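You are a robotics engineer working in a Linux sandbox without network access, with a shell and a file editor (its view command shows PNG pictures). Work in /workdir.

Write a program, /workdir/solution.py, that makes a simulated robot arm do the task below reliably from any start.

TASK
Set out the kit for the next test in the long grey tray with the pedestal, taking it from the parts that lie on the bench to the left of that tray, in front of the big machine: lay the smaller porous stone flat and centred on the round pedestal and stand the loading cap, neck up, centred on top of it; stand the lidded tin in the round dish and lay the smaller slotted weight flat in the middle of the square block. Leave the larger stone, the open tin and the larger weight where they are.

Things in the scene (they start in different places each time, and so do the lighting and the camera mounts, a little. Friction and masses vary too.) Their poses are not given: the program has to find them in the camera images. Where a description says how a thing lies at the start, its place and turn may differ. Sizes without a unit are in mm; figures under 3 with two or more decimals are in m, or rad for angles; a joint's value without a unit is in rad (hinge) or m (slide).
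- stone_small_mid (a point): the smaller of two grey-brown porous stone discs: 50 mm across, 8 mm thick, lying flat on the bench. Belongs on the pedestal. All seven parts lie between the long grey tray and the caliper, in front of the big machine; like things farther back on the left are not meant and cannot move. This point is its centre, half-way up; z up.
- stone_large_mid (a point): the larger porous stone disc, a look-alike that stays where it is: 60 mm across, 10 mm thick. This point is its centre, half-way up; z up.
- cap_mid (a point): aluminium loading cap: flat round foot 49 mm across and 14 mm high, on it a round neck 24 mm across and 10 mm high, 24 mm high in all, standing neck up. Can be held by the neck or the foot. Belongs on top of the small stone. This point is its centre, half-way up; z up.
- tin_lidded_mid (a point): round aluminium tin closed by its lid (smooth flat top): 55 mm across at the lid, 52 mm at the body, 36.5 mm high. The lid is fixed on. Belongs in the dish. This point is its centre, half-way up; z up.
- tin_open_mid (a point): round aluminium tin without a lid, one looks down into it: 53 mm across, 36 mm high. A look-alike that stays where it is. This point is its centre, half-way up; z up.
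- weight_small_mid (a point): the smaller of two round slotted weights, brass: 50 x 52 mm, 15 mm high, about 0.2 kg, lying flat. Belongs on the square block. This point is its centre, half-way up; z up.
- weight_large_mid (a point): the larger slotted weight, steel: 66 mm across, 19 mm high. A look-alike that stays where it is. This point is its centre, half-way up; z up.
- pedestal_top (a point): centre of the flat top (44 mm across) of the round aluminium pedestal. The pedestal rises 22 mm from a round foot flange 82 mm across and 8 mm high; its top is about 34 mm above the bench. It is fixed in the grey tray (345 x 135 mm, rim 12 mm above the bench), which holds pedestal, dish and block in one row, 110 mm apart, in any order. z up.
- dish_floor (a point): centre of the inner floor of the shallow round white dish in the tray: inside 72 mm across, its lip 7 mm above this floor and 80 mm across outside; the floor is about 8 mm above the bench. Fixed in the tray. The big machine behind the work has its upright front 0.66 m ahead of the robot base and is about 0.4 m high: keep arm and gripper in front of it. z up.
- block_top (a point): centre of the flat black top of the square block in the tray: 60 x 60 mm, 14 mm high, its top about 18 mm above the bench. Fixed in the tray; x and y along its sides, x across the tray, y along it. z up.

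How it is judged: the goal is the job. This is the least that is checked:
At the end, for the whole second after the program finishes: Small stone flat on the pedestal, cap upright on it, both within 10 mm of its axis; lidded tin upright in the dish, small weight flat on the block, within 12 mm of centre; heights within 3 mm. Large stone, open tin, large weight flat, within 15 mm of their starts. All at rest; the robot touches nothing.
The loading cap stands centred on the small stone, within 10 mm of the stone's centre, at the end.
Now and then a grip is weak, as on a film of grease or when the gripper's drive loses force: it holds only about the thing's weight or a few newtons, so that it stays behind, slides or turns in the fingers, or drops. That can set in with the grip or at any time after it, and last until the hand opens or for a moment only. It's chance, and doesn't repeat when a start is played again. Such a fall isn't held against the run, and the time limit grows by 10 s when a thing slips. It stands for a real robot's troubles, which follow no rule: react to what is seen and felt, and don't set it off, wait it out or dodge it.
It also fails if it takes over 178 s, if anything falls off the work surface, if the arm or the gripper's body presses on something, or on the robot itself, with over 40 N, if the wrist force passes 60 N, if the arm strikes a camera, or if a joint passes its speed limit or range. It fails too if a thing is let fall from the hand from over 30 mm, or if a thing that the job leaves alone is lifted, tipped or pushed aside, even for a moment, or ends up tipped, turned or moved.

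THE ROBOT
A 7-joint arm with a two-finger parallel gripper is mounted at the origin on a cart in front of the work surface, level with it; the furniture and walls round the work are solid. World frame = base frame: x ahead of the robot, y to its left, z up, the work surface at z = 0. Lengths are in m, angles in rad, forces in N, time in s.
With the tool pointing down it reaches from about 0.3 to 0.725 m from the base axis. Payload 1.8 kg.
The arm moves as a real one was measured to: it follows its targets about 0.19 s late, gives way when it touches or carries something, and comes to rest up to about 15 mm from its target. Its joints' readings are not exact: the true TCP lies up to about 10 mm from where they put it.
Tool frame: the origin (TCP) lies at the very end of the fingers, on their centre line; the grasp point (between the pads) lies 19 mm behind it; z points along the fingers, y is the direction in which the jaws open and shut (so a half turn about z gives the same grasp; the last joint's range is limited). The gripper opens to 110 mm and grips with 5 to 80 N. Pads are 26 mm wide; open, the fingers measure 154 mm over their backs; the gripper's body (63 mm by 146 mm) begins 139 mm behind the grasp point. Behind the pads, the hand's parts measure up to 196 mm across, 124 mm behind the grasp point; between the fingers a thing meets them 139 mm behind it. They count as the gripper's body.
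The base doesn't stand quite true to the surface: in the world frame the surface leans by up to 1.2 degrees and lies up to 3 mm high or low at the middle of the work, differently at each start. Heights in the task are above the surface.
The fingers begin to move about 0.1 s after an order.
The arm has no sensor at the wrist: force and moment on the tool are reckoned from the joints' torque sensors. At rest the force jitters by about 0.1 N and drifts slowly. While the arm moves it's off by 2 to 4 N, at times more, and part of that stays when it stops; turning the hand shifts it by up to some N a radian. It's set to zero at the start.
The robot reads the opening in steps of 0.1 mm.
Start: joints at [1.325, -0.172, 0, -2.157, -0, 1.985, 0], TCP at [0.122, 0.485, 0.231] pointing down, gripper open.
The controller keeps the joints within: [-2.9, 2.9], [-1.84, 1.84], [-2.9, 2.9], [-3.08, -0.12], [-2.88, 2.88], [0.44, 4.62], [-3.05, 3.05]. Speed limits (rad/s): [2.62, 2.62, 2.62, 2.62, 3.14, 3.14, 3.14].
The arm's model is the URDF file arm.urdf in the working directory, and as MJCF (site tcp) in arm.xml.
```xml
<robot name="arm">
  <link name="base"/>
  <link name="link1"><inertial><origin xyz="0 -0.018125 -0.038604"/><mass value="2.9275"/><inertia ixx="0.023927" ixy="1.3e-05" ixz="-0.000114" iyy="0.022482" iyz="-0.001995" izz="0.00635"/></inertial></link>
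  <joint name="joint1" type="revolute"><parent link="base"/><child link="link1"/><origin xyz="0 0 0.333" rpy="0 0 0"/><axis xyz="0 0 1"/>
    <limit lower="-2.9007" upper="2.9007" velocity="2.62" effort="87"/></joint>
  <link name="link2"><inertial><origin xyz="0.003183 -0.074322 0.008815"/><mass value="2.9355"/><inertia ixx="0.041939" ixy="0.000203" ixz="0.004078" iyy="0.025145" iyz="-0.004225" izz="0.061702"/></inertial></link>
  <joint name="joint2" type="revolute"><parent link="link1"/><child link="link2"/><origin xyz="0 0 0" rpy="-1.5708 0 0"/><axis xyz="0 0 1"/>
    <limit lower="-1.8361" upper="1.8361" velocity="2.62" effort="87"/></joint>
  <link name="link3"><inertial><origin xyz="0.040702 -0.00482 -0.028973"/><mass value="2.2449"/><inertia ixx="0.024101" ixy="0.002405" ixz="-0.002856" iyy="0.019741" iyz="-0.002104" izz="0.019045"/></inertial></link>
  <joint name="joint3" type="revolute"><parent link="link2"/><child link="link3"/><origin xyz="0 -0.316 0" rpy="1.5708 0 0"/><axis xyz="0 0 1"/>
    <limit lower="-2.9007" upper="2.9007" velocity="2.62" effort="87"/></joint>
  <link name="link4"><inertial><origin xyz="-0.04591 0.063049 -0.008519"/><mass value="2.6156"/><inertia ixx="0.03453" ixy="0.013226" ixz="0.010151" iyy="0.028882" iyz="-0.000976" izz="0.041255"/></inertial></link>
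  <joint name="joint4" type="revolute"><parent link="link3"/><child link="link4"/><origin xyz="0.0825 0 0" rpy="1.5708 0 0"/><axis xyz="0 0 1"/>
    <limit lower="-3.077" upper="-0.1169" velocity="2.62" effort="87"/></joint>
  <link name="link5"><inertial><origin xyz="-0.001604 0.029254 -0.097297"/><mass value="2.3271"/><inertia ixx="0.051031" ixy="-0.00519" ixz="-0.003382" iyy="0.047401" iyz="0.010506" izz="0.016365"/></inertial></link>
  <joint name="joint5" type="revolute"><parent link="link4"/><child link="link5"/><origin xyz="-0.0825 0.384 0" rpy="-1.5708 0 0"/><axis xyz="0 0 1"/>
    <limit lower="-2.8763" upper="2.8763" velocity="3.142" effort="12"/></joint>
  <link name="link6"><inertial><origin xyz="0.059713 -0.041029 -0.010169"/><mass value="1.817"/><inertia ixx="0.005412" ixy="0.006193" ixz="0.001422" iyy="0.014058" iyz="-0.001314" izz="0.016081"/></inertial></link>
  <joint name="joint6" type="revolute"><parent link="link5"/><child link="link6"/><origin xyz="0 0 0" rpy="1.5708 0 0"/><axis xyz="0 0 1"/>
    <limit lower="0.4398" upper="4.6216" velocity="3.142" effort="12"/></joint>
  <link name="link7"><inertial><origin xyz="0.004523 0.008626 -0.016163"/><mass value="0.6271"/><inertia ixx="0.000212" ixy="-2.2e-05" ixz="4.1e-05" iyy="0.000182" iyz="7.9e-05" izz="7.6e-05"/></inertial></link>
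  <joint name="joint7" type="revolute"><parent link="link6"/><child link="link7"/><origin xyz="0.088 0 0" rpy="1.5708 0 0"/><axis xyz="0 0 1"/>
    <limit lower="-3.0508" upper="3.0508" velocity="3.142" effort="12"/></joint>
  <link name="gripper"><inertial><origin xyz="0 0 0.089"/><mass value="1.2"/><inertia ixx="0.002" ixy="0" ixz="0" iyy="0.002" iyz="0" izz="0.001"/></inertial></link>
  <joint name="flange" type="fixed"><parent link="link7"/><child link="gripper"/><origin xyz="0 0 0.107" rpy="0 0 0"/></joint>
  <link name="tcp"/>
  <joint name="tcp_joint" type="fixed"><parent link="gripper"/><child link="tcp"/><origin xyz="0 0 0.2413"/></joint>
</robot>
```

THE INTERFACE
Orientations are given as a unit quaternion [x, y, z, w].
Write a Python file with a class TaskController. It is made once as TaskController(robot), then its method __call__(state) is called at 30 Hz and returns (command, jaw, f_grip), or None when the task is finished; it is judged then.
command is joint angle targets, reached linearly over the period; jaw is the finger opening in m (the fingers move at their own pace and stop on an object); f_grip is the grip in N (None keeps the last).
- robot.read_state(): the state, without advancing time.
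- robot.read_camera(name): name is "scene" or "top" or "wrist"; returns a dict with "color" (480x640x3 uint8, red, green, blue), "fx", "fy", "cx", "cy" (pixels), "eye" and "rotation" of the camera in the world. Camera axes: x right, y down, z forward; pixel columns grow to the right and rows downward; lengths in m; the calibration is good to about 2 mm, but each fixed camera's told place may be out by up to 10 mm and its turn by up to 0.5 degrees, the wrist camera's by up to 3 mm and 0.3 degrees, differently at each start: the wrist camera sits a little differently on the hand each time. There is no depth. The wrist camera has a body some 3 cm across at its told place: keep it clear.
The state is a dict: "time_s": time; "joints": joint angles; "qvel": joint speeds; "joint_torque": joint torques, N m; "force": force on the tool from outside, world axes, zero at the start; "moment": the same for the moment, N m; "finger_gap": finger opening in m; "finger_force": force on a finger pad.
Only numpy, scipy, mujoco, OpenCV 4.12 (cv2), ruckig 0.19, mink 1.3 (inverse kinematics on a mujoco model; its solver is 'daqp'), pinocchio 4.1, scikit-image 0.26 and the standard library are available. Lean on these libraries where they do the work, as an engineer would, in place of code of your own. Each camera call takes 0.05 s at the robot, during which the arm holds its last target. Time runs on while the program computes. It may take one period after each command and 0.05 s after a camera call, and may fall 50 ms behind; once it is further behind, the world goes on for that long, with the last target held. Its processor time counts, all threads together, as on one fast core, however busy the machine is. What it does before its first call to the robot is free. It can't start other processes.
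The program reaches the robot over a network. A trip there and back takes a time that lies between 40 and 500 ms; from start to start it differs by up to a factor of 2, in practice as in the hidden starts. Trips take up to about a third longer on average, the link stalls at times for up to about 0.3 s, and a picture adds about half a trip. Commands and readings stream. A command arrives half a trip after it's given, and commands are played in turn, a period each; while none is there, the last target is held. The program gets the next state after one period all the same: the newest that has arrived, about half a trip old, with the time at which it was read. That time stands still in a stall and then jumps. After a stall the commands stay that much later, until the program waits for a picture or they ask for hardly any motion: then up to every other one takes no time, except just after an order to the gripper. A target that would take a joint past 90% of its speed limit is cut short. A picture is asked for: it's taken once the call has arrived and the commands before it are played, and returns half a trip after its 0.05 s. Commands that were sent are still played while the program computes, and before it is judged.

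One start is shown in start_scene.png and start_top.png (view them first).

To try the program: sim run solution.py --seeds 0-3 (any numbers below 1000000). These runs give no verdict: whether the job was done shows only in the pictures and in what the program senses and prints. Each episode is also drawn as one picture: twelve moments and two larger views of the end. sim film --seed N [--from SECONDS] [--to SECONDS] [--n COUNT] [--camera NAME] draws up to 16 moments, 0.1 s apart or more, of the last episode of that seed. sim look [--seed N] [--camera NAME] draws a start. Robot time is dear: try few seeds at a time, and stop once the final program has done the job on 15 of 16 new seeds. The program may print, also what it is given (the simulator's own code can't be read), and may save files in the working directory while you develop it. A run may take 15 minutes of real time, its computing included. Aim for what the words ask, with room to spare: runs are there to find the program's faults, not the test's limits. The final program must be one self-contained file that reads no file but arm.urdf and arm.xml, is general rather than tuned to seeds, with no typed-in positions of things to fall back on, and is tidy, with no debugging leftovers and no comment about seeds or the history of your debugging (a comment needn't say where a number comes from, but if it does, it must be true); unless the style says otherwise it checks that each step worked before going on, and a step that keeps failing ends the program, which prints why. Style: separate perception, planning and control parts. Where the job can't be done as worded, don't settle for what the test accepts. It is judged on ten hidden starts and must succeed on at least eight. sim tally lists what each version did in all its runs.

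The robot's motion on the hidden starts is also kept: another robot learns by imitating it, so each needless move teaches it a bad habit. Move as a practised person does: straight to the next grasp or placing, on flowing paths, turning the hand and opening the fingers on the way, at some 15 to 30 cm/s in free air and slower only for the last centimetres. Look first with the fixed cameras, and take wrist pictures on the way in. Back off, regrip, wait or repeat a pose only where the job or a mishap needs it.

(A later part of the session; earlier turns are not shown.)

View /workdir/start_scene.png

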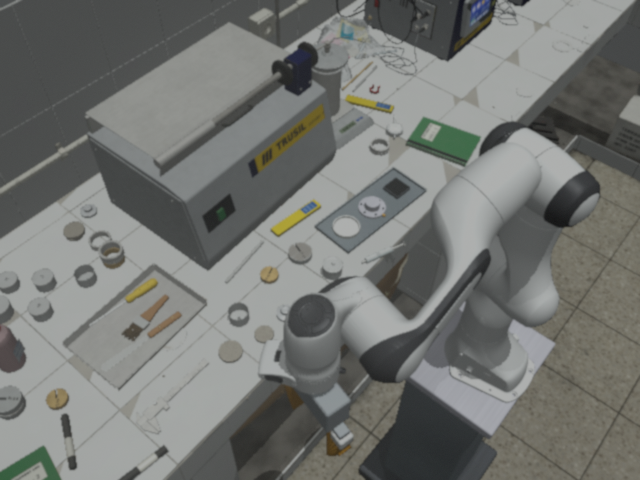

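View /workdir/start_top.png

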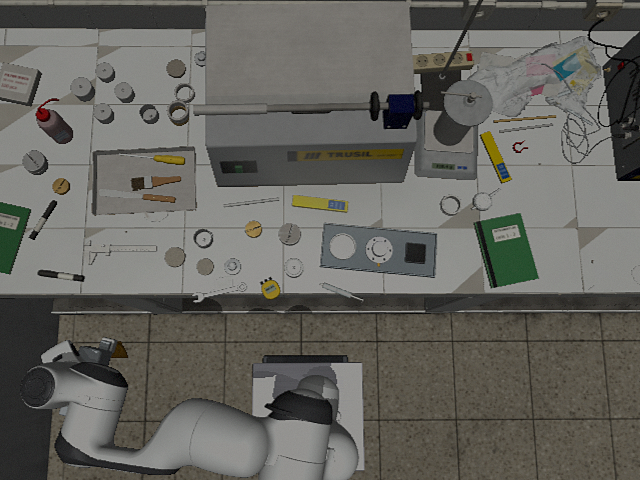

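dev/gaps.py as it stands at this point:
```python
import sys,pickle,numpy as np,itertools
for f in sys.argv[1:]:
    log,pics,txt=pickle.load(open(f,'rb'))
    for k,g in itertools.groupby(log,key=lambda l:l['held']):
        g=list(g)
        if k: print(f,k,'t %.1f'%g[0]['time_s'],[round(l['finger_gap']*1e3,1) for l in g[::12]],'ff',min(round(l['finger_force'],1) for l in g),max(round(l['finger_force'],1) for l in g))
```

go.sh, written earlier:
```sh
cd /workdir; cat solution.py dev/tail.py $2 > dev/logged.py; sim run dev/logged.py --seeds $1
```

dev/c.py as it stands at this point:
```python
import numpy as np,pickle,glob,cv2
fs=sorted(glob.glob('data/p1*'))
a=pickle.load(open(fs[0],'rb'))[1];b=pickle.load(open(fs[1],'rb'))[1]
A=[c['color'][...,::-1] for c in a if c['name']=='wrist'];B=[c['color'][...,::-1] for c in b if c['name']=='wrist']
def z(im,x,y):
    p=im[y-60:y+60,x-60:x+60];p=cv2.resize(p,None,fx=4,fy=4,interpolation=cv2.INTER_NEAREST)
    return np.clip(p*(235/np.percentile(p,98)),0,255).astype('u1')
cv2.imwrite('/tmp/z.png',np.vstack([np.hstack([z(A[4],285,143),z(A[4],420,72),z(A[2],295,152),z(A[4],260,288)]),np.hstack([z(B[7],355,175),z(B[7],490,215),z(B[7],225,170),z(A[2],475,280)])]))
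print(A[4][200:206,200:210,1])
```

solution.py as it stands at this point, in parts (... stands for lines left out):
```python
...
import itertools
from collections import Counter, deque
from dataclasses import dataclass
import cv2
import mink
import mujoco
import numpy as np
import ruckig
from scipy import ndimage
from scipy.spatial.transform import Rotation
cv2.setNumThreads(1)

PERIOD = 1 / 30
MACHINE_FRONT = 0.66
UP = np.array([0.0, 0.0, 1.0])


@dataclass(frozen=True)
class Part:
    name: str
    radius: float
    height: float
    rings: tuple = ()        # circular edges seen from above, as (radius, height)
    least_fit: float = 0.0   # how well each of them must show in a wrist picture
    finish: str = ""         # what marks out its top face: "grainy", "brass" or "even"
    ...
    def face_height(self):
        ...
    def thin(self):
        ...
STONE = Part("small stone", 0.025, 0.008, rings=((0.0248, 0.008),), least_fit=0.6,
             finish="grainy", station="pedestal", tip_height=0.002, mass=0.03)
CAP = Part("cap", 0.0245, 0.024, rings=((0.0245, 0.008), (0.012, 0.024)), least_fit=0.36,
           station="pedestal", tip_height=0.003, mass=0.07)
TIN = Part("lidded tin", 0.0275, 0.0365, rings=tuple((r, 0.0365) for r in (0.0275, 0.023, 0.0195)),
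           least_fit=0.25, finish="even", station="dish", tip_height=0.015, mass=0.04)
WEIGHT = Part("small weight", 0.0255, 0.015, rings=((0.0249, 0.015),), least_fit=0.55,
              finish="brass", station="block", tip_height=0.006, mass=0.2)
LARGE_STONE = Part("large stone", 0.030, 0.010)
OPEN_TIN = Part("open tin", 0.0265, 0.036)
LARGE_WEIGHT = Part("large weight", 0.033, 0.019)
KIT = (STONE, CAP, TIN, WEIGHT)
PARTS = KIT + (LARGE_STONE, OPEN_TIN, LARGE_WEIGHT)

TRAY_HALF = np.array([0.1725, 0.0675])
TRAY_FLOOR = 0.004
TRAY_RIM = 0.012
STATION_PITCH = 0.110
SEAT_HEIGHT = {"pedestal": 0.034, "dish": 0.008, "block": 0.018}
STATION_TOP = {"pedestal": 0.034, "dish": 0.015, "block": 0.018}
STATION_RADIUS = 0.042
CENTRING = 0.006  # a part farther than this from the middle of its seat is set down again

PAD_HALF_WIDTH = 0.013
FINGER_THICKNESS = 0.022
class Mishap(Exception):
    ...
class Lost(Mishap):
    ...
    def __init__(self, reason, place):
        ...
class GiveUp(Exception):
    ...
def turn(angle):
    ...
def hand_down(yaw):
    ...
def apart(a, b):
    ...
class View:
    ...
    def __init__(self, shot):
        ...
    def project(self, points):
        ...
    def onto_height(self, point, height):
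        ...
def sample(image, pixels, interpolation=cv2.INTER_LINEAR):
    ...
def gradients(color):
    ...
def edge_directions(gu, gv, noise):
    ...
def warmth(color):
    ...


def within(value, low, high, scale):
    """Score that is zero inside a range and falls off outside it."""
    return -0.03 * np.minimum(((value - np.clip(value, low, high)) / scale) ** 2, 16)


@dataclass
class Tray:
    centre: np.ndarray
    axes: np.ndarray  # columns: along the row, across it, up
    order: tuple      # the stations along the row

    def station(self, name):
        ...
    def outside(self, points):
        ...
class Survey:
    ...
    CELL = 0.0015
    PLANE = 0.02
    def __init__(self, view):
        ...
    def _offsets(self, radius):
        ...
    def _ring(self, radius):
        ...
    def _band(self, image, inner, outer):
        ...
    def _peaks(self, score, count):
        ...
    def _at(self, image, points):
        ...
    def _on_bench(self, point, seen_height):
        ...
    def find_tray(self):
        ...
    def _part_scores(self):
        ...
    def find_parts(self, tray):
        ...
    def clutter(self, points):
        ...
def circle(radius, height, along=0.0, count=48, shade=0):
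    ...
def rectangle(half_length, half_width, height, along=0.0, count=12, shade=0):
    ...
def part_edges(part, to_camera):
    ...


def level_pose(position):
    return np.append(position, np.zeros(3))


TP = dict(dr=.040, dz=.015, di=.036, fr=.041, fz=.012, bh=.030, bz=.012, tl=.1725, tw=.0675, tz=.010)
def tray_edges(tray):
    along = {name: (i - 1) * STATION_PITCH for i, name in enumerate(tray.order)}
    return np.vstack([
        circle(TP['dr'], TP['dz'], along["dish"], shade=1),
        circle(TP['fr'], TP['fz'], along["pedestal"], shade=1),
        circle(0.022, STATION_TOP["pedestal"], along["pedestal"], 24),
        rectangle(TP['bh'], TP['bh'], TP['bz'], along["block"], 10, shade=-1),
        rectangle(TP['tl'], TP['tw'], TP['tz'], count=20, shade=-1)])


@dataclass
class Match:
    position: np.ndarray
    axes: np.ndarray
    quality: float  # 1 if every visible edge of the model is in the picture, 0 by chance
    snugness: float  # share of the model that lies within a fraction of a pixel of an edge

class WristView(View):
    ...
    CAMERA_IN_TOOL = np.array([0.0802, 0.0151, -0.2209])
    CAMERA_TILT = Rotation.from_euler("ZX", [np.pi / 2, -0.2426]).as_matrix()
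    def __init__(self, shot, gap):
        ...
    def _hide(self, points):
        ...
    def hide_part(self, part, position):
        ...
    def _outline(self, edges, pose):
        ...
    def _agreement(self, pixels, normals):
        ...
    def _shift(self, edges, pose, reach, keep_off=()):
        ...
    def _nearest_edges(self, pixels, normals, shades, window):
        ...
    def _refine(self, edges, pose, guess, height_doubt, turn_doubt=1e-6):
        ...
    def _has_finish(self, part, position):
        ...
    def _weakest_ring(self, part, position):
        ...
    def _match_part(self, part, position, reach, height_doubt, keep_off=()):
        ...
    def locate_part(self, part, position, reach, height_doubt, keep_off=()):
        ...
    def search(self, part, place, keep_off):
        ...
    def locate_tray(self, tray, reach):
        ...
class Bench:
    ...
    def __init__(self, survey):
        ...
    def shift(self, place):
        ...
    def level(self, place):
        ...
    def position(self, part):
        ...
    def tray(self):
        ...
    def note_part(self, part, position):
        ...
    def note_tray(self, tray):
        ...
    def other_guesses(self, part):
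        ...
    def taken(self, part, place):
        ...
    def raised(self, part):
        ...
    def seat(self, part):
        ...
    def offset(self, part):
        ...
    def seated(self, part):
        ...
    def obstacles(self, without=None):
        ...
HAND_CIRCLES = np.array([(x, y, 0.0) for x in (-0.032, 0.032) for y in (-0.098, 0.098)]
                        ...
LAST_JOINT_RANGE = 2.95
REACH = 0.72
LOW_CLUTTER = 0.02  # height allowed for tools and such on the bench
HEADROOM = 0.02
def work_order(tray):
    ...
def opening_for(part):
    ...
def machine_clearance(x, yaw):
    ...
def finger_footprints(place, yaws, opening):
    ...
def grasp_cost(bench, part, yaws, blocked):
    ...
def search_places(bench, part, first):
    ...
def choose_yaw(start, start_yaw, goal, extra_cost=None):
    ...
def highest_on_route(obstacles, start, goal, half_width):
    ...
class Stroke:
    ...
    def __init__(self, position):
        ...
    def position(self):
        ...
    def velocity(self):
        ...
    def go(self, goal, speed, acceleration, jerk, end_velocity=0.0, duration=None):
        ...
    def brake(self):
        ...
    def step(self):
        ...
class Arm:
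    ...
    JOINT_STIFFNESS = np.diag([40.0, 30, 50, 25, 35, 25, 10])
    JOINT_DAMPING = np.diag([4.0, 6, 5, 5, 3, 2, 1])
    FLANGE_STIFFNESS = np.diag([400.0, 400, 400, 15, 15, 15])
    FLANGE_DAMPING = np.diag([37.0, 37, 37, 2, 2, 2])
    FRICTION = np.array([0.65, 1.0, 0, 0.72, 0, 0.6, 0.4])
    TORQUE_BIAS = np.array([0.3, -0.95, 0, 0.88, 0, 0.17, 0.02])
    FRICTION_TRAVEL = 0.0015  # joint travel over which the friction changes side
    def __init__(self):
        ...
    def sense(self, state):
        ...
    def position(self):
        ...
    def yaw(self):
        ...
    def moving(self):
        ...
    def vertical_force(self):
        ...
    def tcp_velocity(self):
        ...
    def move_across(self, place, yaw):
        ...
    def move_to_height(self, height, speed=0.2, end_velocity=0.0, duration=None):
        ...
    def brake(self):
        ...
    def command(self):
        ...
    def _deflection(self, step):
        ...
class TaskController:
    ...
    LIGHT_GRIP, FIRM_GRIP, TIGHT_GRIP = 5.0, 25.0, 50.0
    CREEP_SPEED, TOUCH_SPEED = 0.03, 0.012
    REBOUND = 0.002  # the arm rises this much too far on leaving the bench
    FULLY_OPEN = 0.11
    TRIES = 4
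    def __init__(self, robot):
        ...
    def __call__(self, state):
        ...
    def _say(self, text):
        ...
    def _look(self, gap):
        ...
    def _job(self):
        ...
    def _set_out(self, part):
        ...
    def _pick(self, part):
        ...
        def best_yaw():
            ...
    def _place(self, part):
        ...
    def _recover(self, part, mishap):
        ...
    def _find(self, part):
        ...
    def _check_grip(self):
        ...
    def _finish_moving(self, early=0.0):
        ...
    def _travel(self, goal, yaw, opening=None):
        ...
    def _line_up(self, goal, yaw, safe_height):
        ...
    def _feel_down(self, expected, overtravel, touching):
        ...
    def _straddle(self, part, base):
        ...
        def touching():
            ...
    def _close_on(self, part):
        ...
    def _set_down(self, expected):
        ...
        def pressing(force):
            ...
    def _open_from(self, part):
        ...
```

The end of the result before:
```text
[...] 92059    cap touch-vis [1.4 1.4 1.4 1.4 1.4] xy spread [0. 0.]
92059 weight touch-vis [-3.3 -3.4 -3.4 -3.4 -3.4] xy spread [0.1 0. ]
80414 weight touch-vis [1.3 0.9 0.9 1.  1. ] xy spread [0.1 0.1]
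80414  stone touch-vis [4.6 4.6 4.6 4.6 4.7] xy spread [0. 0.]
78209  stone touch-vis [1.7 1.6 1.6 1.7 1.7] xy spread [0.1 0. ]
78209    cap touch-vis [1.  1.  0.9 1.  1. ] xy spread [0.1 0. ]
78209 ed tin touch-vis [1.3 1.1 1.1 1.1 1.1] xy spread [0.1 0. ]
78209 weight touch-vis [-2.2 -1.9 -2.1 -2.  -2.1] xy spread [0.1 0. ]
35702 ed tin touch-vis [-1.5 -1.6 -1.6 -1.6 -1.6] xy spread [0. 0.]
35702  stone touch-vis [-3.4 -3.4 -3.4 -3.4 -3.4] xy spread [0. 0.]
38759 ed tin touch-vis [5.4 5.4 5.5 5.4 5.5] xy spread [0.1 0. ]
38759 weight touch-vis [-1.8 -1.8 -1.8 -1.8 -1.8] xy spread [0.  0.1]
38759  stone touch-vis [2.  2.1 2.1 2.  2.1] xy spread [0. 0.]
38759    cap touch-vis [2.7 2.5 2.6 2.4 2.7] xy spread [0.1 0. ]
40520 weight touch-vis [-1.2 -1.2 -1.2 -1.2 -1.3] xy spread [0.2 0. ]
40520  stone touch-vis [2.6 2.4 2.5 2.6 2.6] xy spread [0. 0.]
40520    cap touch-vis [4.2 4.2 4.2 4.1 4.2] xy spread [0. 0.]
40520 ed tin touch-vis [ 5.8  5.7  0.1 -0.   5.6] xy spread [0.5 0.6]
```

```bash
cd /workdir; python - <<'E'
s=open('solution.py').read()
a=s.index('TP = dict');b=s.index('@dataclass\nclass Match')
s=s[:a]+'''def tray_edges(tray):
    """The outlines of the dish, the pedestal, the block and the rim, as they show from above."""
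    along = {name: (i - 1) * STATION_PITCH for i, name in enumerate(tray.order)}
    return np.vstack([
        circle(0.0397, 0.016, along["dish"], shade=1),
        circle(0.0407, 0.012, along["pedestal"], shade=1),
        circle(0.022, STATION_TOP["pedestal"], along["pedestal"], 24),
        rectangle(0.0303, 0.0303, 0.012, along["block"], 10, shade=-1),
        rectangle(0.173, 0.068, 0.011, count=20, shade=-1)])


'''+s[b:]
s=s.replace("TRAY_FLOOR = 0.004\n","")
open('solution.py','w').write(s)
E
python dev/cal.py | awk '{print}' | cut -c1-90 | head -40
cat > dev/drop.py <<'E'

import random as _rd
_B2=TaskController
class TaskController(_B2):
    """drops each part once, somewhere on the carry"""
    def __init__(s,r):
        super().__init__(r);s._did=set();s._open=0;s._from=None;s._rng=_rd.Random()
    def __call__(s,st):
        if s._open and st['finger_gap']>s._gap+.004 and s.held: st=dict(st,finger_gap=.03)
        o=super().__call__(st)
        if o is None: return o
        h=s.held
        if h and h not in s._did:
            if s._from is None: s._from=s.arm.position;s._u=s._rng.uniform(.15,1.1)
            tot=apart(s._from,s.bench.seat(h))
            if apart(s.arm.position,s._from)>min(s._u*tot,tot-.003):
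                s._did.add(h);s._open=1;s._gap=st['finger_gap'];s._from=None;s._say('FORCED DROP at %.2f'%s._u)
        if not h: s._open=0;s._from=None
        return (o[0],s._gap+.016,o[2]) if s._open else o
E
bash dev/go.sh 8-11 dev/drop.py
```

```text
inward? 60.575490234010374
52705 ed tin touch-vis [1.6 1.8 1.7 1.9 1.8] xy spread [0.1 0.1]
52705  stone touch-vis [-0.9 -0.8 -0.9 -0.9 -0.9] xy spread [0. 0.]
52705    cap touch-vis [-0.6 -0.5 -0.6 -0.6 -0.6] xy spread [0. 0.]
52705 weight touch-vis [-1.9 -1.9 -1.9 -1.9 -2. ] xy spread [0. 0.]
60706  stone touch-vis [1.6 1.6 1.6 1.6 1.6] xy spread [0.1 0. ]
60706    cap touch-vis [1.3 1.5 1.5 1.5 1.5] xy spread [0.1 0. ]
60706 ed tin touch-vis [0.7 0.8 0.8 0.7 0.7] xy spread [0. 0.]
60706 weight touch-vis [-0.9 -0.9 -0.9 -0.9 -1. ] xy spread [0. 0.]
40720 weight touch-vis [-0.8 -0.9 -0.7 -0.9 -0.8] xy spread [0.1 0.1]
40720  stone touch-vis [4.1 4.  4.1 4.1 4. ] xy spread [0. 0.]
40720    cap touch-vis [2.6 2.6 2.7 2.6 2.6] xy spread [0.  0.1]
40720 ed tin touch-vis [0.8 0.9 0.7 0.9 0.9] xy spread [0. 0.]
41974 ed tin touch-vis [2.3 2.  2.  2.3 2.3] xy spread [0.3 0.1]
41974 weight touch-vis [-1.4 -1.4 -1.3  1.3 -1.4] xy spread [0.2 0.2]
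41974  stone touch-vis [3.9 3.9 3.9 3.9 3.9] xy spread [0. 0.]
41974    cap touch-vis [1.3 1.1 1.1 1.  1. ] xy spread [0.1 0. ]
92059 ed tin touch-vis [-0.4 -0.2 -0.4 -0.3 -0.2] xy spread [0.1 0.1]
92059  stone touch-vis [2.  2.1 2.  2.  2.1] xy spread [0. 0.]
92059    cap touch-vis [1.  1.  1.  1.  1.1] xy spread [0. 0.]
92059 weight touch-vis [-3.4 -3.4 -3.4 -3.5 -3.4] xy spread [0. 0.]
80414 weight touch-vis [0.9 0.7 0.7 0.7 0.7] xy spread [0.1 0.1]
80414  stone touch-vis [4.2 4.2 4.2 4.2 4.2] xy spread [0. 0.]
78209  stone touch-vis [1.5 1.5 1.6 1.6 1.5] xy spread [0. 0.]
78209    cap touch-vis [0.8 0.7 0.8 0.8 0.8] xy spread [0. 0.]
78209 ed tin touch-vis [0.9 0.7 0.9 0.9 0.9] xy spread [0.1 0. ]
78209 weight touch-vis [2.6 3.1 2.6 2.7 2.6] xy spread [0.1 0. ]
35702 ed tin touch-vis [-1.8 -1.8 -1.8 -1.8 -1.8] xy spread [0.1 0. ]
35702  stone touch-vis [-3.9 -4.  -3.9 -4.  -3.9] xy spread [0. 0.]
38759 ed tin touch-vis [1.1 1.1 1.1 1.1 1.1] xy spread [0.1 0. ]
38759 weight touch-vis [-2.  -1.  -2.  -2.1 -2. ] xy spread [0.2 0.1]
38759  stone touch-vis [1.3 1.5 1.5 1.5 1.5] xy spread [0. 0.]
38759    cap touch-vis [2.2 2.1 2.2 2.2 2.3] xy spread [0. 0.]
40520 weight touch-vis [-1.3 -1.3 -1.3 -1.3 -1.3] xy spread [0.1 0. ]
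40520  stone touch-vis [3.  2.3 2.4 2.9 0.4] xy spread [0.1 0.3]
40520    cap touch-vis [4.3 4.3 4.4 4.4 4. ] xy spread [0. 0.]
40520 ed tin touch-vis [ 5.7  5.6  0.2 -0.   5.6] xy spread [0.2 0.4]
seed 8: ran (64.18 s, 2.18 s of it while the program computed)
  peaks (forces smoothed over 0.04 s; joint_speed as a share of its limit): {'wrist_N': 7.15, 'joint_speed': 0.44}
  printed:
      6.0 s  FORCED DROP at 0.25
      6.3 s  lidded tin: the grip has gone weak, tightening it
      6.3 s  lidded tin: it slipped from the fingers
      7.9 s  lidded tin found 2 mm from there
     14.4 s  lidded tin hangs low or askew: letting it settle in a light grip
     16.3 s  lidded tin: it came to lie 6 mm off centre
     22.4 s  lidded tin set down 0.3 mm off centre
     30.7 s  FORCED DROP at 0.61
     31.0 s  small stone: the grip has gone weak, tightening it
     31.0 s  small stone: it slipped from the fingers
     32.6 s  small stone found 1 mm from there
     40.5 s  small stone set down 0.3 mm off centre
     47.4 s  FORCED DROP at 0.94
     47.7 s  cap: the grip has gone weak, tightening it
     48.1 s  cap: it slipped from the fingers
     49.0 s  cap found 7 mm from there
     53.8 s  FORCED DROP at 0.69
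     54.2 s  small weight: it slipped from the fingers
     55.7 s  small weight found 8 mm from there
     61.4 s  small weight set down 0.6 mm off centre
     61.4 s  the kit is set out
    data/r_215421579.pkl
seed 9: ran (59.32 s, 3.47 s of it while the program computed)
  peaks (forces smoothed over 0.04 s; joint_speed as a share of its limit): {'wrist_N': 4.89, 'joint_speed': 0.44}
  printed:
      5.8 s  FORCED DROP at 0.49
      6.2 s  small weight: the grip has gone weak, tightening it
      6.2 s  small weight: it slipped from the fingers
      7.7 s  small weight found 11 mm from there
     15.4 s  small weight set down 1.3 mm off centre
     20.6 s  lidded tin: the grip has gone weak, tightening it
     22.4 s  FORCED DROP at 0.68
     22.8 s  lidded tin: it slipped from the fingers
     24.4 s  lidded tin found 7 mm from there
     31.6 s  lidded tin set down 0.5 mm off centre
     38.3 s  FORCED DROP at 0.94
     39.1 s  small stone: it slipped from the fingers
     40.0 s  small stone found 10 mm from there
     46.7 s  FORCED DROP at 0.82
     47.1 s  cap: it slipped from the fingers
     47.9 s  cap found 108 mm from there
     49.8 s  cap: not seen where it was expected
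     56.2 s  giving up: the cap is nowhere to be seen standing level
    data/r_215419298.pkl
seed 10: ran (26.53 s, 1.9 s of it while the program computed)
  peaks (forces smoothed over 0.04 s; joint_speed as a share of its limit): {'wrist_N': 7.23, 'joint_speed': 0.28}
  printed:
      6.7 s  FORCED DROP at 0.72
      7.3 s  lidded tin: it slipped from the fingers
      8.7 s  lidded tin found 30 mm from there
     12.2 s  lidded tin: the grip has gone weak, tightening it
     12.8 s  lidded tin: it slipped from the fingers
     14.3 s  lidded tin found 10 mm from there
     17.9 s  lidded tin: the grip has gone weak, tightening it
     20.5 s  lidded tin hangs low or askew: letting it settle in a light grip
     22.0 s  lidded tin: it came to lie 12 mm off centre
     23.6 s  lidded tin: not seen where it was expected
     24.2 s  giving up: the lidded tin failed 4 times
    data/r_215407316.pkl
seed 11: ran (32.36 s, 2.38 s of it while the program computed)
  peaks (forces smoothed over 0.04 s; joint_speed as a share of its limit): {'wrist_N': 8.58, 'joint_speed': 0.45}
  printed:
      8.4 s  FORCED DROP at 0.62
      8.8 s  small stone: it slipped from the fingers
     10.2 s  small stone found 4 mm from there
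     15.9 s  small stone set down 1.1 mm off centre
     22.2 s  FORCED DROP at 0.22
     22.5 s  cap: the grip has gone weak, tightening it
     22.5 s  cap: it slipped from the fingers
     29.5 s  giving up: the cap is nowhere to be seen standing level
    data/r_215392789.pkl
seed 8 drawn, picture: /workdir/pics/film_21_8.png
seed 9 drawn, picture: /workdir/pics/film_21_9.png
seed 10 drawn, picture: /workdir/pics/film_21_10.png
seed 11 drawn, picture: /workdir/pics/film_21_11.png
4 run
```

```bash
cd /workdir; cat > dev/ls.py <<'E'
import sys,pickle
for f in sys.argv[1:]:
    log,pics,txt=pickle.load(open(f,'rb'));print(f,[(n,c['by'][1][1:3],(c['part'] or '')[-5:],round(log[min(c['i'],len(log)-1)]['time_s'])) for n,c in enumerate(pics)])
E
python dev/ls.py data/r_215421579.pkl data/r_215419298.pkl data/r_215407316.pkl data/r_215392789.pkl
cat > dev/crop.py <<'E'
import sys,pickle,numpy as np,cv2
T=[]
for arg in sys.argv[1:]:
  f,ix=arg.split(':');log,pics,txt=pickle.load(open(f,'rb'))
  for n in eval(ix+','):
    c=pics[n];im=c['color'][90:400,125:455,::-1];im=cv2.resize(np.clip(im*(235/np.percentile(im,98)),0,255).astype('u1'),None,fx=1.15,fy=1.15,interpolation=cv2.INTER_CUBIC);cv2.putText(im,'%s %d %s'%(f[-9:-4],n,c['by'][1]),(3,15),0,.5,(0,0,255));T.append(im)
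T+=[T[0]*0]*(-len(T)%5)
cv2.imwrite('/tmp/z.png',np.vstack([np.hstack(T[i:i+5]) for i in range(0,len(T),5)]))
E
python dev/crop.py data/r_215421579.pkl:2,3,4,5,6 data/r_215419298.pkl:13,14,15,16,17 data/r_215407316.pkl:2,3,4,5,6,7,8 data/r_215392789.pkl:7,8,9; python dev/gaps.py data/r_215419298.pkl data/r_215407316.pkl data/r_215421579.pkl
```

View /tmp/z.png

```text
data/r_215421579.pkl [(0, '_c', '', 0), (1, 'pi', 'd tin', 3), (2, 'fi', 'd tin', 8), (3, 'pi', 'd tin', 10), (4, 'pl', 'd tin', 13), (5, 'pl', 'd tin', 16), (6, 'pi', 'd tin', 18), (7, 'pl', 'd tin', 20), (8, 'pl', 'd tin', 22), (9, 'pi', 'stone', 26), (10, 'fi', 'stone', 33), (11, 'pi', 'stone', 34), (12, 'pl', 'stone', 38), (13, 'pl', 'stone', 40), (14, 'pi', 'cap', 43), (15, 'pl', 'cap', 48), (16, 'fi', 'cap', 49), (17, 'pi', 'eight', 51), (18, 'pl', 'eight', 54), (19, 'fi', 'eight', 56), (20, 'pi', 'eight', 57), (21, 'pl', 'eight', 59), (22, 'pl', 'eight', 61)]
data/r_215419298.pkl [(0, '_c', '', 0), (1, 'pi', 'eight', 2), (2, 'fi', 'eight', 8), (3, 'pi', 'eight', 9), (4, 'pl', 'eight', 13), (5, 'pl', 'eight', 15), (6, 'pi', 'd tin', 19), (7, 'fi', 'd tin', 24), (8, 'pi', 'd tin', 26), (9, 'pl', 'd tin', 30), (10, 'pl', 'd tin', 32), (11, 'pi', 'stone', 34), (12, 'pl', 'stone', 39), (13, 'fi', 'stone', 40), (14, 'pi', 'cap', 43), (15, 'fi', 'cap', 48), (16, 'pi', 'cap', 50), (17, 'fi', 'cap', 51), (18, 'fi', 'cap', 52), (19, 'fi', 'cap', 55), (20, 'fi', 'cap', 56)]
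data/r_215407316.pkl [(0, '_c', '', 0), (1, 'pi', 'd tin', 3), (2, 'fi', 'd tin', 9), (3, 'pi', 'd tin', 11), (4, 'fi', 'd tin', 14), (5, 'pi', 'd tin', 16), (6, 'pl', 'd tin', 19), (7, 'pl', 'd tin', 22), (8, 'pi', 'd tin', 24)]
data/r_215392789.pkl [(0, '_c', '', 0), (1, 'pi', 'stone', 3), (2, 'fi', 'stone', 10), (3, 'pi', 'stone', 11), (4, 'pl', 'stone', 14), (5, 'pl', 'stone', 16), (6, 'pi', 'cap', 19), (7, 'fi', 'cap', 24), (8, 'fi', 'cap', 26), (9, 'fi', 'cap', 28), (10, 'fi', 'cap', 29)]
data/r_215419298.pkl small weight t 3.9 [45.9, 45.9, 45.9, 45.9, 45.9, 45.9] ff 2.5 25.0
data/r_215419298.pkl small weight t 10.5 [45.7, 45.7, 45.7, 45.7, 45.7, 45.7, 45.7, 45.7, 45.7, 45.7, 45.7] ff 25.0 25.0
data/r_215419298.pkl lidded tin t 20.4 [50.2, 51.4, 51.4, 51.4, 51.4, 51.4] ff 5.7 26.0
data/r_215419298.pkl lidded tin t 28.0 [49.1, 49.1, 49.1, 49.1, 49.1, 49.1, 49.1, 49.1] ff 25.0 25.0
data/r_215419298.pkl small stone t 36.7 [43.5, 43.5, 43.5, 43.5, 43.5] ff 25.0 25.0
data/r_215419298.pkl cap t 44.9 [40.6, 40.6, 40.6, 40.6, 40.6, 40.6] ff 16.6 25.0
data/r_215407316.pkl lidded tin t 4.6 [49.9, 49.9, 50.0, 50.0, 50.0, 50.0, 50.0] ff 13.9 25.0
data/r_215407316.pkl lidded tin t 12.1 [48.7, 50.9] ff 0.3 24.6
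data/r_215407316.pkl lidded tin t 17.7 [48.4, 49.7, 44.4, 44.4, 44.4, 44.4, 44.4, 48.1, 48.1, 48.1] ff 6.8 50.5
data/r_215421579.pkl lidded tin t 5.1 [49.0, 49.0, 49.0, 52.1] ff 0.0 25.0
data/r_215421579.pkl lidded tin t 11.3 [51.7, 51.7, 51.7, 51.7, 51.7, 51.7, 51.7, 53.4, 53.0, 52.7, 52.2] ff 3.2 24.6
data/r_215421579.pkl lidded tin t 19.8 [50.0, 50.0, 50.0, 50.0, 50.0] ff 25.0 25.0
data/r_215421579.pkl small stone t 28.7 [46.2, 46.2, 46.2, 46.2, 46.2, 46.2] ff 0.4 25.0
data/r_215421579.pkl small stone t 36.8 [45.9, 45.9, 45.9, 45.9, 45.9, 45.9, 45.9, 45.9] ff 25.0 25.0
data/r_215421579.pkl cap t 45.5 [43.1, 43.1, 43.1, 43.1, 43.1, 43.1] ff 4.8 24.8
data/r_215421579.pkl small weight t 52.9 [45.7, 45.7, 45.7, 45.7] ff 24.9 25.0
data/r_215421579.pkl small weight t 58.6 [45.9, 45.9, 45.9, 45.9, 45.9, 45.9] ff 24.9 25.0
```

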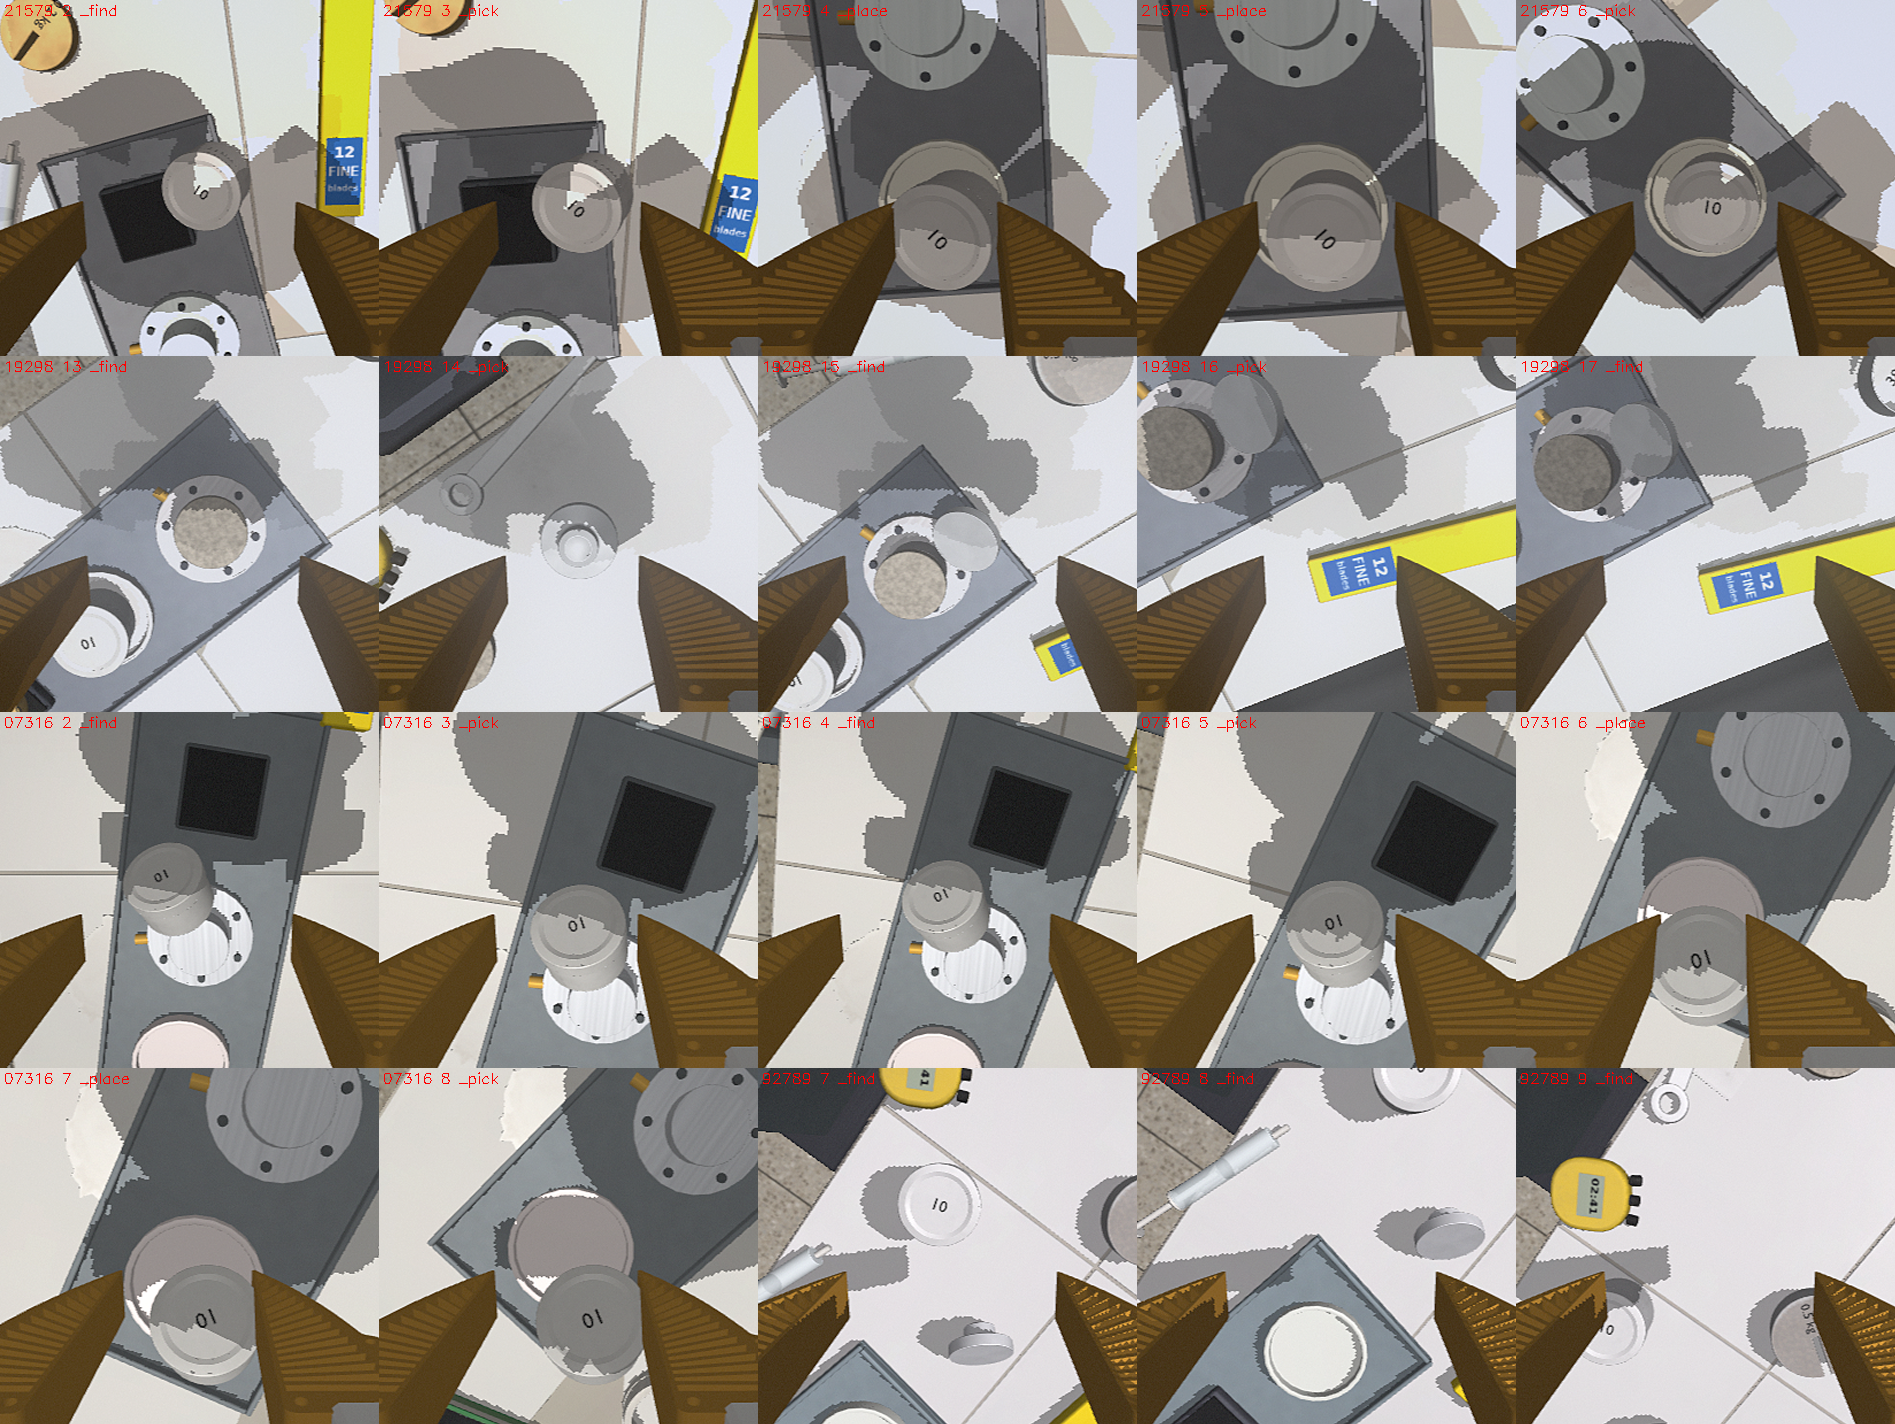

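```bash
cd /workdir; python - <<'E'
import pickle,numpy as np
np.set_printoptions(precision=1,suppress=True,linewidth=220)
for f in ['data/r_215140720.pkl','data/r_215419298.pkl']:
    log,pics,txt=pickle.load(open(f,'rb'))
    i=[k for k,l in enumerate(log) if l['held']=='small stone'][0]
    for l in log[i-30:i+1]: print('%.2f ref %.1f tcp %.1f'%(l['time_s'],l['ref'][2]*1e3,l['tcp'][2]*1e3),(l['u']-l['qr'])[[1,3,5]]*1e3,l['force'],'gap %.1f ff %.1f'%(l['finger_gap']*1e3,l['finger_force']))
E
```

```text
12.88 ref 2.0 tcp 9.5 [15.1 -1.1 29.7] [ 0.2 -0.3  0.4] gap 70.0 ff 0.0
12.90 ref 1.0 tcp 8.7 [15.1 -1.1 29.6] [ 0.4 -0.5  0.5] gap 70.0 ff 0.0
12.93 ref 0.0 tcp 8.0 [11.9 -1.7 28. ] [ 0.6 -0.6  1. ] gap 70.0 ff 0.0
12.97 ref -0.7 tcp 7.3 [ 1.2 -3.8 22.4] [ 0.9 -0.6  1.5] gap 70.0 ff 0.0
12.99 ref -1.1 tcp 7.0 [-0.7 -4.1 20.9] [ 0.8 -0.6  1.4] gap 70.0 ff 0.0
13.03 ref -1.5 tcp 6.3 [ 6.7 -2.4 24.1] [ 0.6 -0.6  1.2] gap 70.0 ff 0.0
13.07 ref -1.9 tcp 5.4 [ 8.7 -2.  24.9] [ 0.7 -0.7  1.2] gap 70.0 ff 0.0
13.10 ref -2.3 tcp 4.5 [ 8.7 -2.  24.9] [ 0.5 -0.7  0.8] gap 70.0 ff 0.0
13.12 ref -2.7 tcp 3.8 [ 8.7 -2.  25. ] [ 0.5 -1.2  0.5] gap 70.0 ff 0.0
13.18 ref -3.1 tcp 2.3 [ 6.7 -2.4 24. ] [-0.3 -1.3  3.9] gap 70.0 ff 2.2
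13.19 ref -3.2 tcp 2.0 [-3.5 -4.5 18.8] [-1.6 -1.1  9.4] gap 70.0 ff 5.2
13.22 ref -2.9 tcp 1.8 [-34.3 -10.5 -12.3] [-3.2 -1.4 11.7] gap 70.0 ff 6.3
13.26 ref -2.1 tcp 2.3 [-56.3 -14.1 -36.5] [-2.2 -1.5  5.6] gap 70.0 ff 2.5
13.30 ref -1.0 tcp 2.3 [-50.2 -11.  -36.1] [-0.9 -1.5  4.4] gap 70.0 ff 2.2
13.34 ref 0.2 tcp 2.3 [-40.6  -6.9 -33.7] [-0.6 -1.6  5.3] gap 70.0 ff 2.5
13.37 ref 1.3 tcp 2.3 [-28.7  -2.7 -29.4] [-0.6 -1.6  5. ] gap 70.0 ff 2.5
13.40 ref 2.0 tcp 2.3 [-14.9   1.2 -23.2] [-0.6 -1.6  5.1] gap 70.0 ff 2.5
13.43 ref 2.3 tcp 2.3 [ -7.1   2.9 -18.7] [-0.7 -1.6  5.1] gap 70.0 ff 2.5
13.44 ref 2.3 tcp 2.3 [-12.6   1.6 -20.6] [-0.7 -1.7  5.1] gap 70.0 ff 2.5
13.51 ref 2.3 tcp 2.4 [-20.1  -0.  -23.8] [-1.  -1.7  3.5] gap 70.0 ff 2.0
13.53 ref 2.3 tcp 2.7 [-21.9  -0.4 -24.6] [ 0.2 -1.4  0.6] gap 70.0 ff 0.7
13.57 ref 2.3 tcp 3.3 [-21.9  -0.4 -24.6] [ 0.8 -1.4 -0.3] gap 70.0 ff 0.0
13.58 ref 2.3 tcp 3.6 [-21.9  -0.4 -24.6] [ 1.  -1.3 -0.2] gap 70.0 ff 0.0
13.61 ref 2.3 tcp 4.2 [-21.9  -0.4 -24.6] [ 1.1 -1.4  0.2] gap 70.0 ff 0.0
13.67 ref 2.3 tcp 5.2 [-21.9  -0.4 -24.6] [ 1.3 -1.6  0.6] gap 70.0 ff 0.0
13.70 ref 2.3 tcp 5.4 [-21.9  -0.4 -24.6] [ 1.3 -1.6  0.5] gap 70.0 ff 0.0
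13.72 ref 2.3 tcp 5.3 [-21.9  -0.4 -24.6] [ 1.2 -1.7 -0.4] gap 67.0 ff 0.0
13.77 ref 2.3 tcp 5.2 [-21.9  -0.4 -24.6] [ 1.3 -1.7 -0.4] gap 55.8 ff 0.0
13.78 ref 2.3 tcp 5.2 [-21.9  -0.4 -24.6] [ 1.  -1.4 -0.3] gap 50.2 ff 0.1
13.82 ref 2.3 tcp 5.2 [-21.9  -0.4 -24.6] [ 1.5 -1.7 -0.4] gap 45.9 ff 25.0
13.86 ref 2.3 tcp 5.2 [-24.8  -0.6 -25.9] [ 1.5 -1.6 -0.4] gap 45.9 ff 25.0
35.66 ref -0.4 tcp 6.6 [ 6.  -2.2 23.3] [-3.4  1.5 -2. ] gap 70.0 ff 0.0
35.70 ref -0.8 tcp 5.5 [ 6.  -2.1 23.3] [-3.4  1.7 -2.1] gap 70.0 ff 0.0
35.73 ref -1.2 tcp 4.6 [ 6.  -2.1 23.3] [-3.1  1.4 -2.3] gap 70.0 ff 0.0
35.77 ref -1.6 tcp 3.3 [ 6.  -2.1 23.3] [-3.4  1.5 -2.1] gap 70.0 ff 0.0
35.80 ref -2.0 tcp 2.7 [ 6.  -2.1 23.3] [-3.4  1.4 -2.2] gap 70.0 ff 0.0
35.83 ref -2.4 tcp 1.9 [ 6.  -2.1 23.3] [-3.7  1.4 -2.4] gap 70.0 ff 0.0
35.88 ref -2.8 tcp 1.3 [ 6.  -2.1 23.3] [-4.   1.4 -1.6] gap 70.0 ff 0.4
35.91 ref -3.2 tcp 1.0 [ 6.  -2.1 23.3] [-4.2  1.6 -0.6] gap 70.0 ff 0.9
35.94 ref -3.6 tcp 0.8 [ 4.6 -2.4 22.6] [-4.4  1.7  0. ] gap 70.0 ff 1.3
35.98 ref -3.7 tcp 0.8 [-2.7 -4.2 18.6] [-4.6  1.7  0.2] gap 70.0 ff 1.2
36.01 ref -3.4 tcp 0.8 [-21.6  -9.   -2.2] [-4.6  1.6  0.2] gap 70.0 ff 1.2
36.04 ref -2.7 tcp 0.8 [-39.7 -13.8 -28. ] [-4.7  1.6  0.2] gap 70.0 ff 1.2
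36.07 ref -1.7 tcp 0.8 [-34.3 -10.9 -27.1] [-4.6  1.6  0.2] gap 70.0 ff 1.2
36.09 ref -0.6 tcp 0.8 [-26.7  -7.5 -24.8] [-4.6  1.5  0.1] gap 70.0 ff 1.2
36.14 ref 0.2 tcp 0.8 [-17.8  -4.1 -21.1] [-4.6  1.7  0.2] gap 70.0 ff 1.3
36.17 ref 0.7 tcp 0.7 [ -8.5  -1.4 -16.5] [-4.5  1.7  0.4] gap 70.0 ff 1.3
36.21 ref 0.8 tcp 0.7 [ -7.8  -1.2 -15.6] [-4.6  1.7  0.6] gap 70.0 ff 1.5
36.24 ref 0.8 tcp 0.7 [-13.4  -2.7 -18.1] [-4.7  1.5  0.7] gap 70.0 ff 1.6
36.27 ref 0.8 tcp 0.7 [-16.8  -3.5 -19.7] [-4.6  1.6  0.7] gap 70.0 ff 1.5
36.31 ref 0.8 tcp 0.8 [-16.9  -3.6 -19.8] [-5.   1.6 -0. ] gap 70.0 ff 1.3
36.33 ref 0.8 tcp 1.1 [-16.9  -3.6 -19.8] [-4.4  2.  -1.2] gap 70.0 ff 0.8
36.36 ref 0.8 tcp 1.5 [-16.9  -3.6 -19.8] [-4.5  1.9 -1.7] gap 70.0 ff 0.3
36.41 ref 0.8 tcp 2.3 [-16.9  -3.6 -19.8] [-4.3  1.7 -1.6] gap 70.0 ff 0.0
36.45 ref 0.8 tcp 2.7 [-16.9  -3.6 -19.8] [-4.3  1.6 -1.2] gap 70.0 ff 0.0
36.45 ref 0.8 tcp 2.7 [-16.9  -3.6 -19.8] [-4.3  1.6 -1.2] gap 70.0 ff 0.0
36.45 ref 0.8 tcp 2.7 [-16.9  -3.6 -19.8] [-4.3  1.6 -1.2] gap 70.0 ff 0.0
36.45 ref 0.8 tcp 2.7 [-16.9  -3.6 -19.8] [-4.3  1.6 -1.2] gap 70.0 ff 0.0
36.45 ref 0.8 tcp 2.7 [-16.9  -3.6 -19.8] [-4.3  1.6 -1.2] gap 70.0 ff 0.0
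36.45 ref 0.8 tcp 2.7 [-16.9  -3.6 -19.8] [-4.3  1.6 -1.2] gap 70.0 ff 0.0
36.64 ref 0.8 tcp 2.4 [-16.9  -3.6 -19.8] [-4.   1.7 -1.9] gap 43.5 ff 25.0
36.67 ref 0.9 tcp 2.4 [-19.2  -3.7 -20.9] [-4.   1.7 -1.9] gap 43.5 ff 25.0
```

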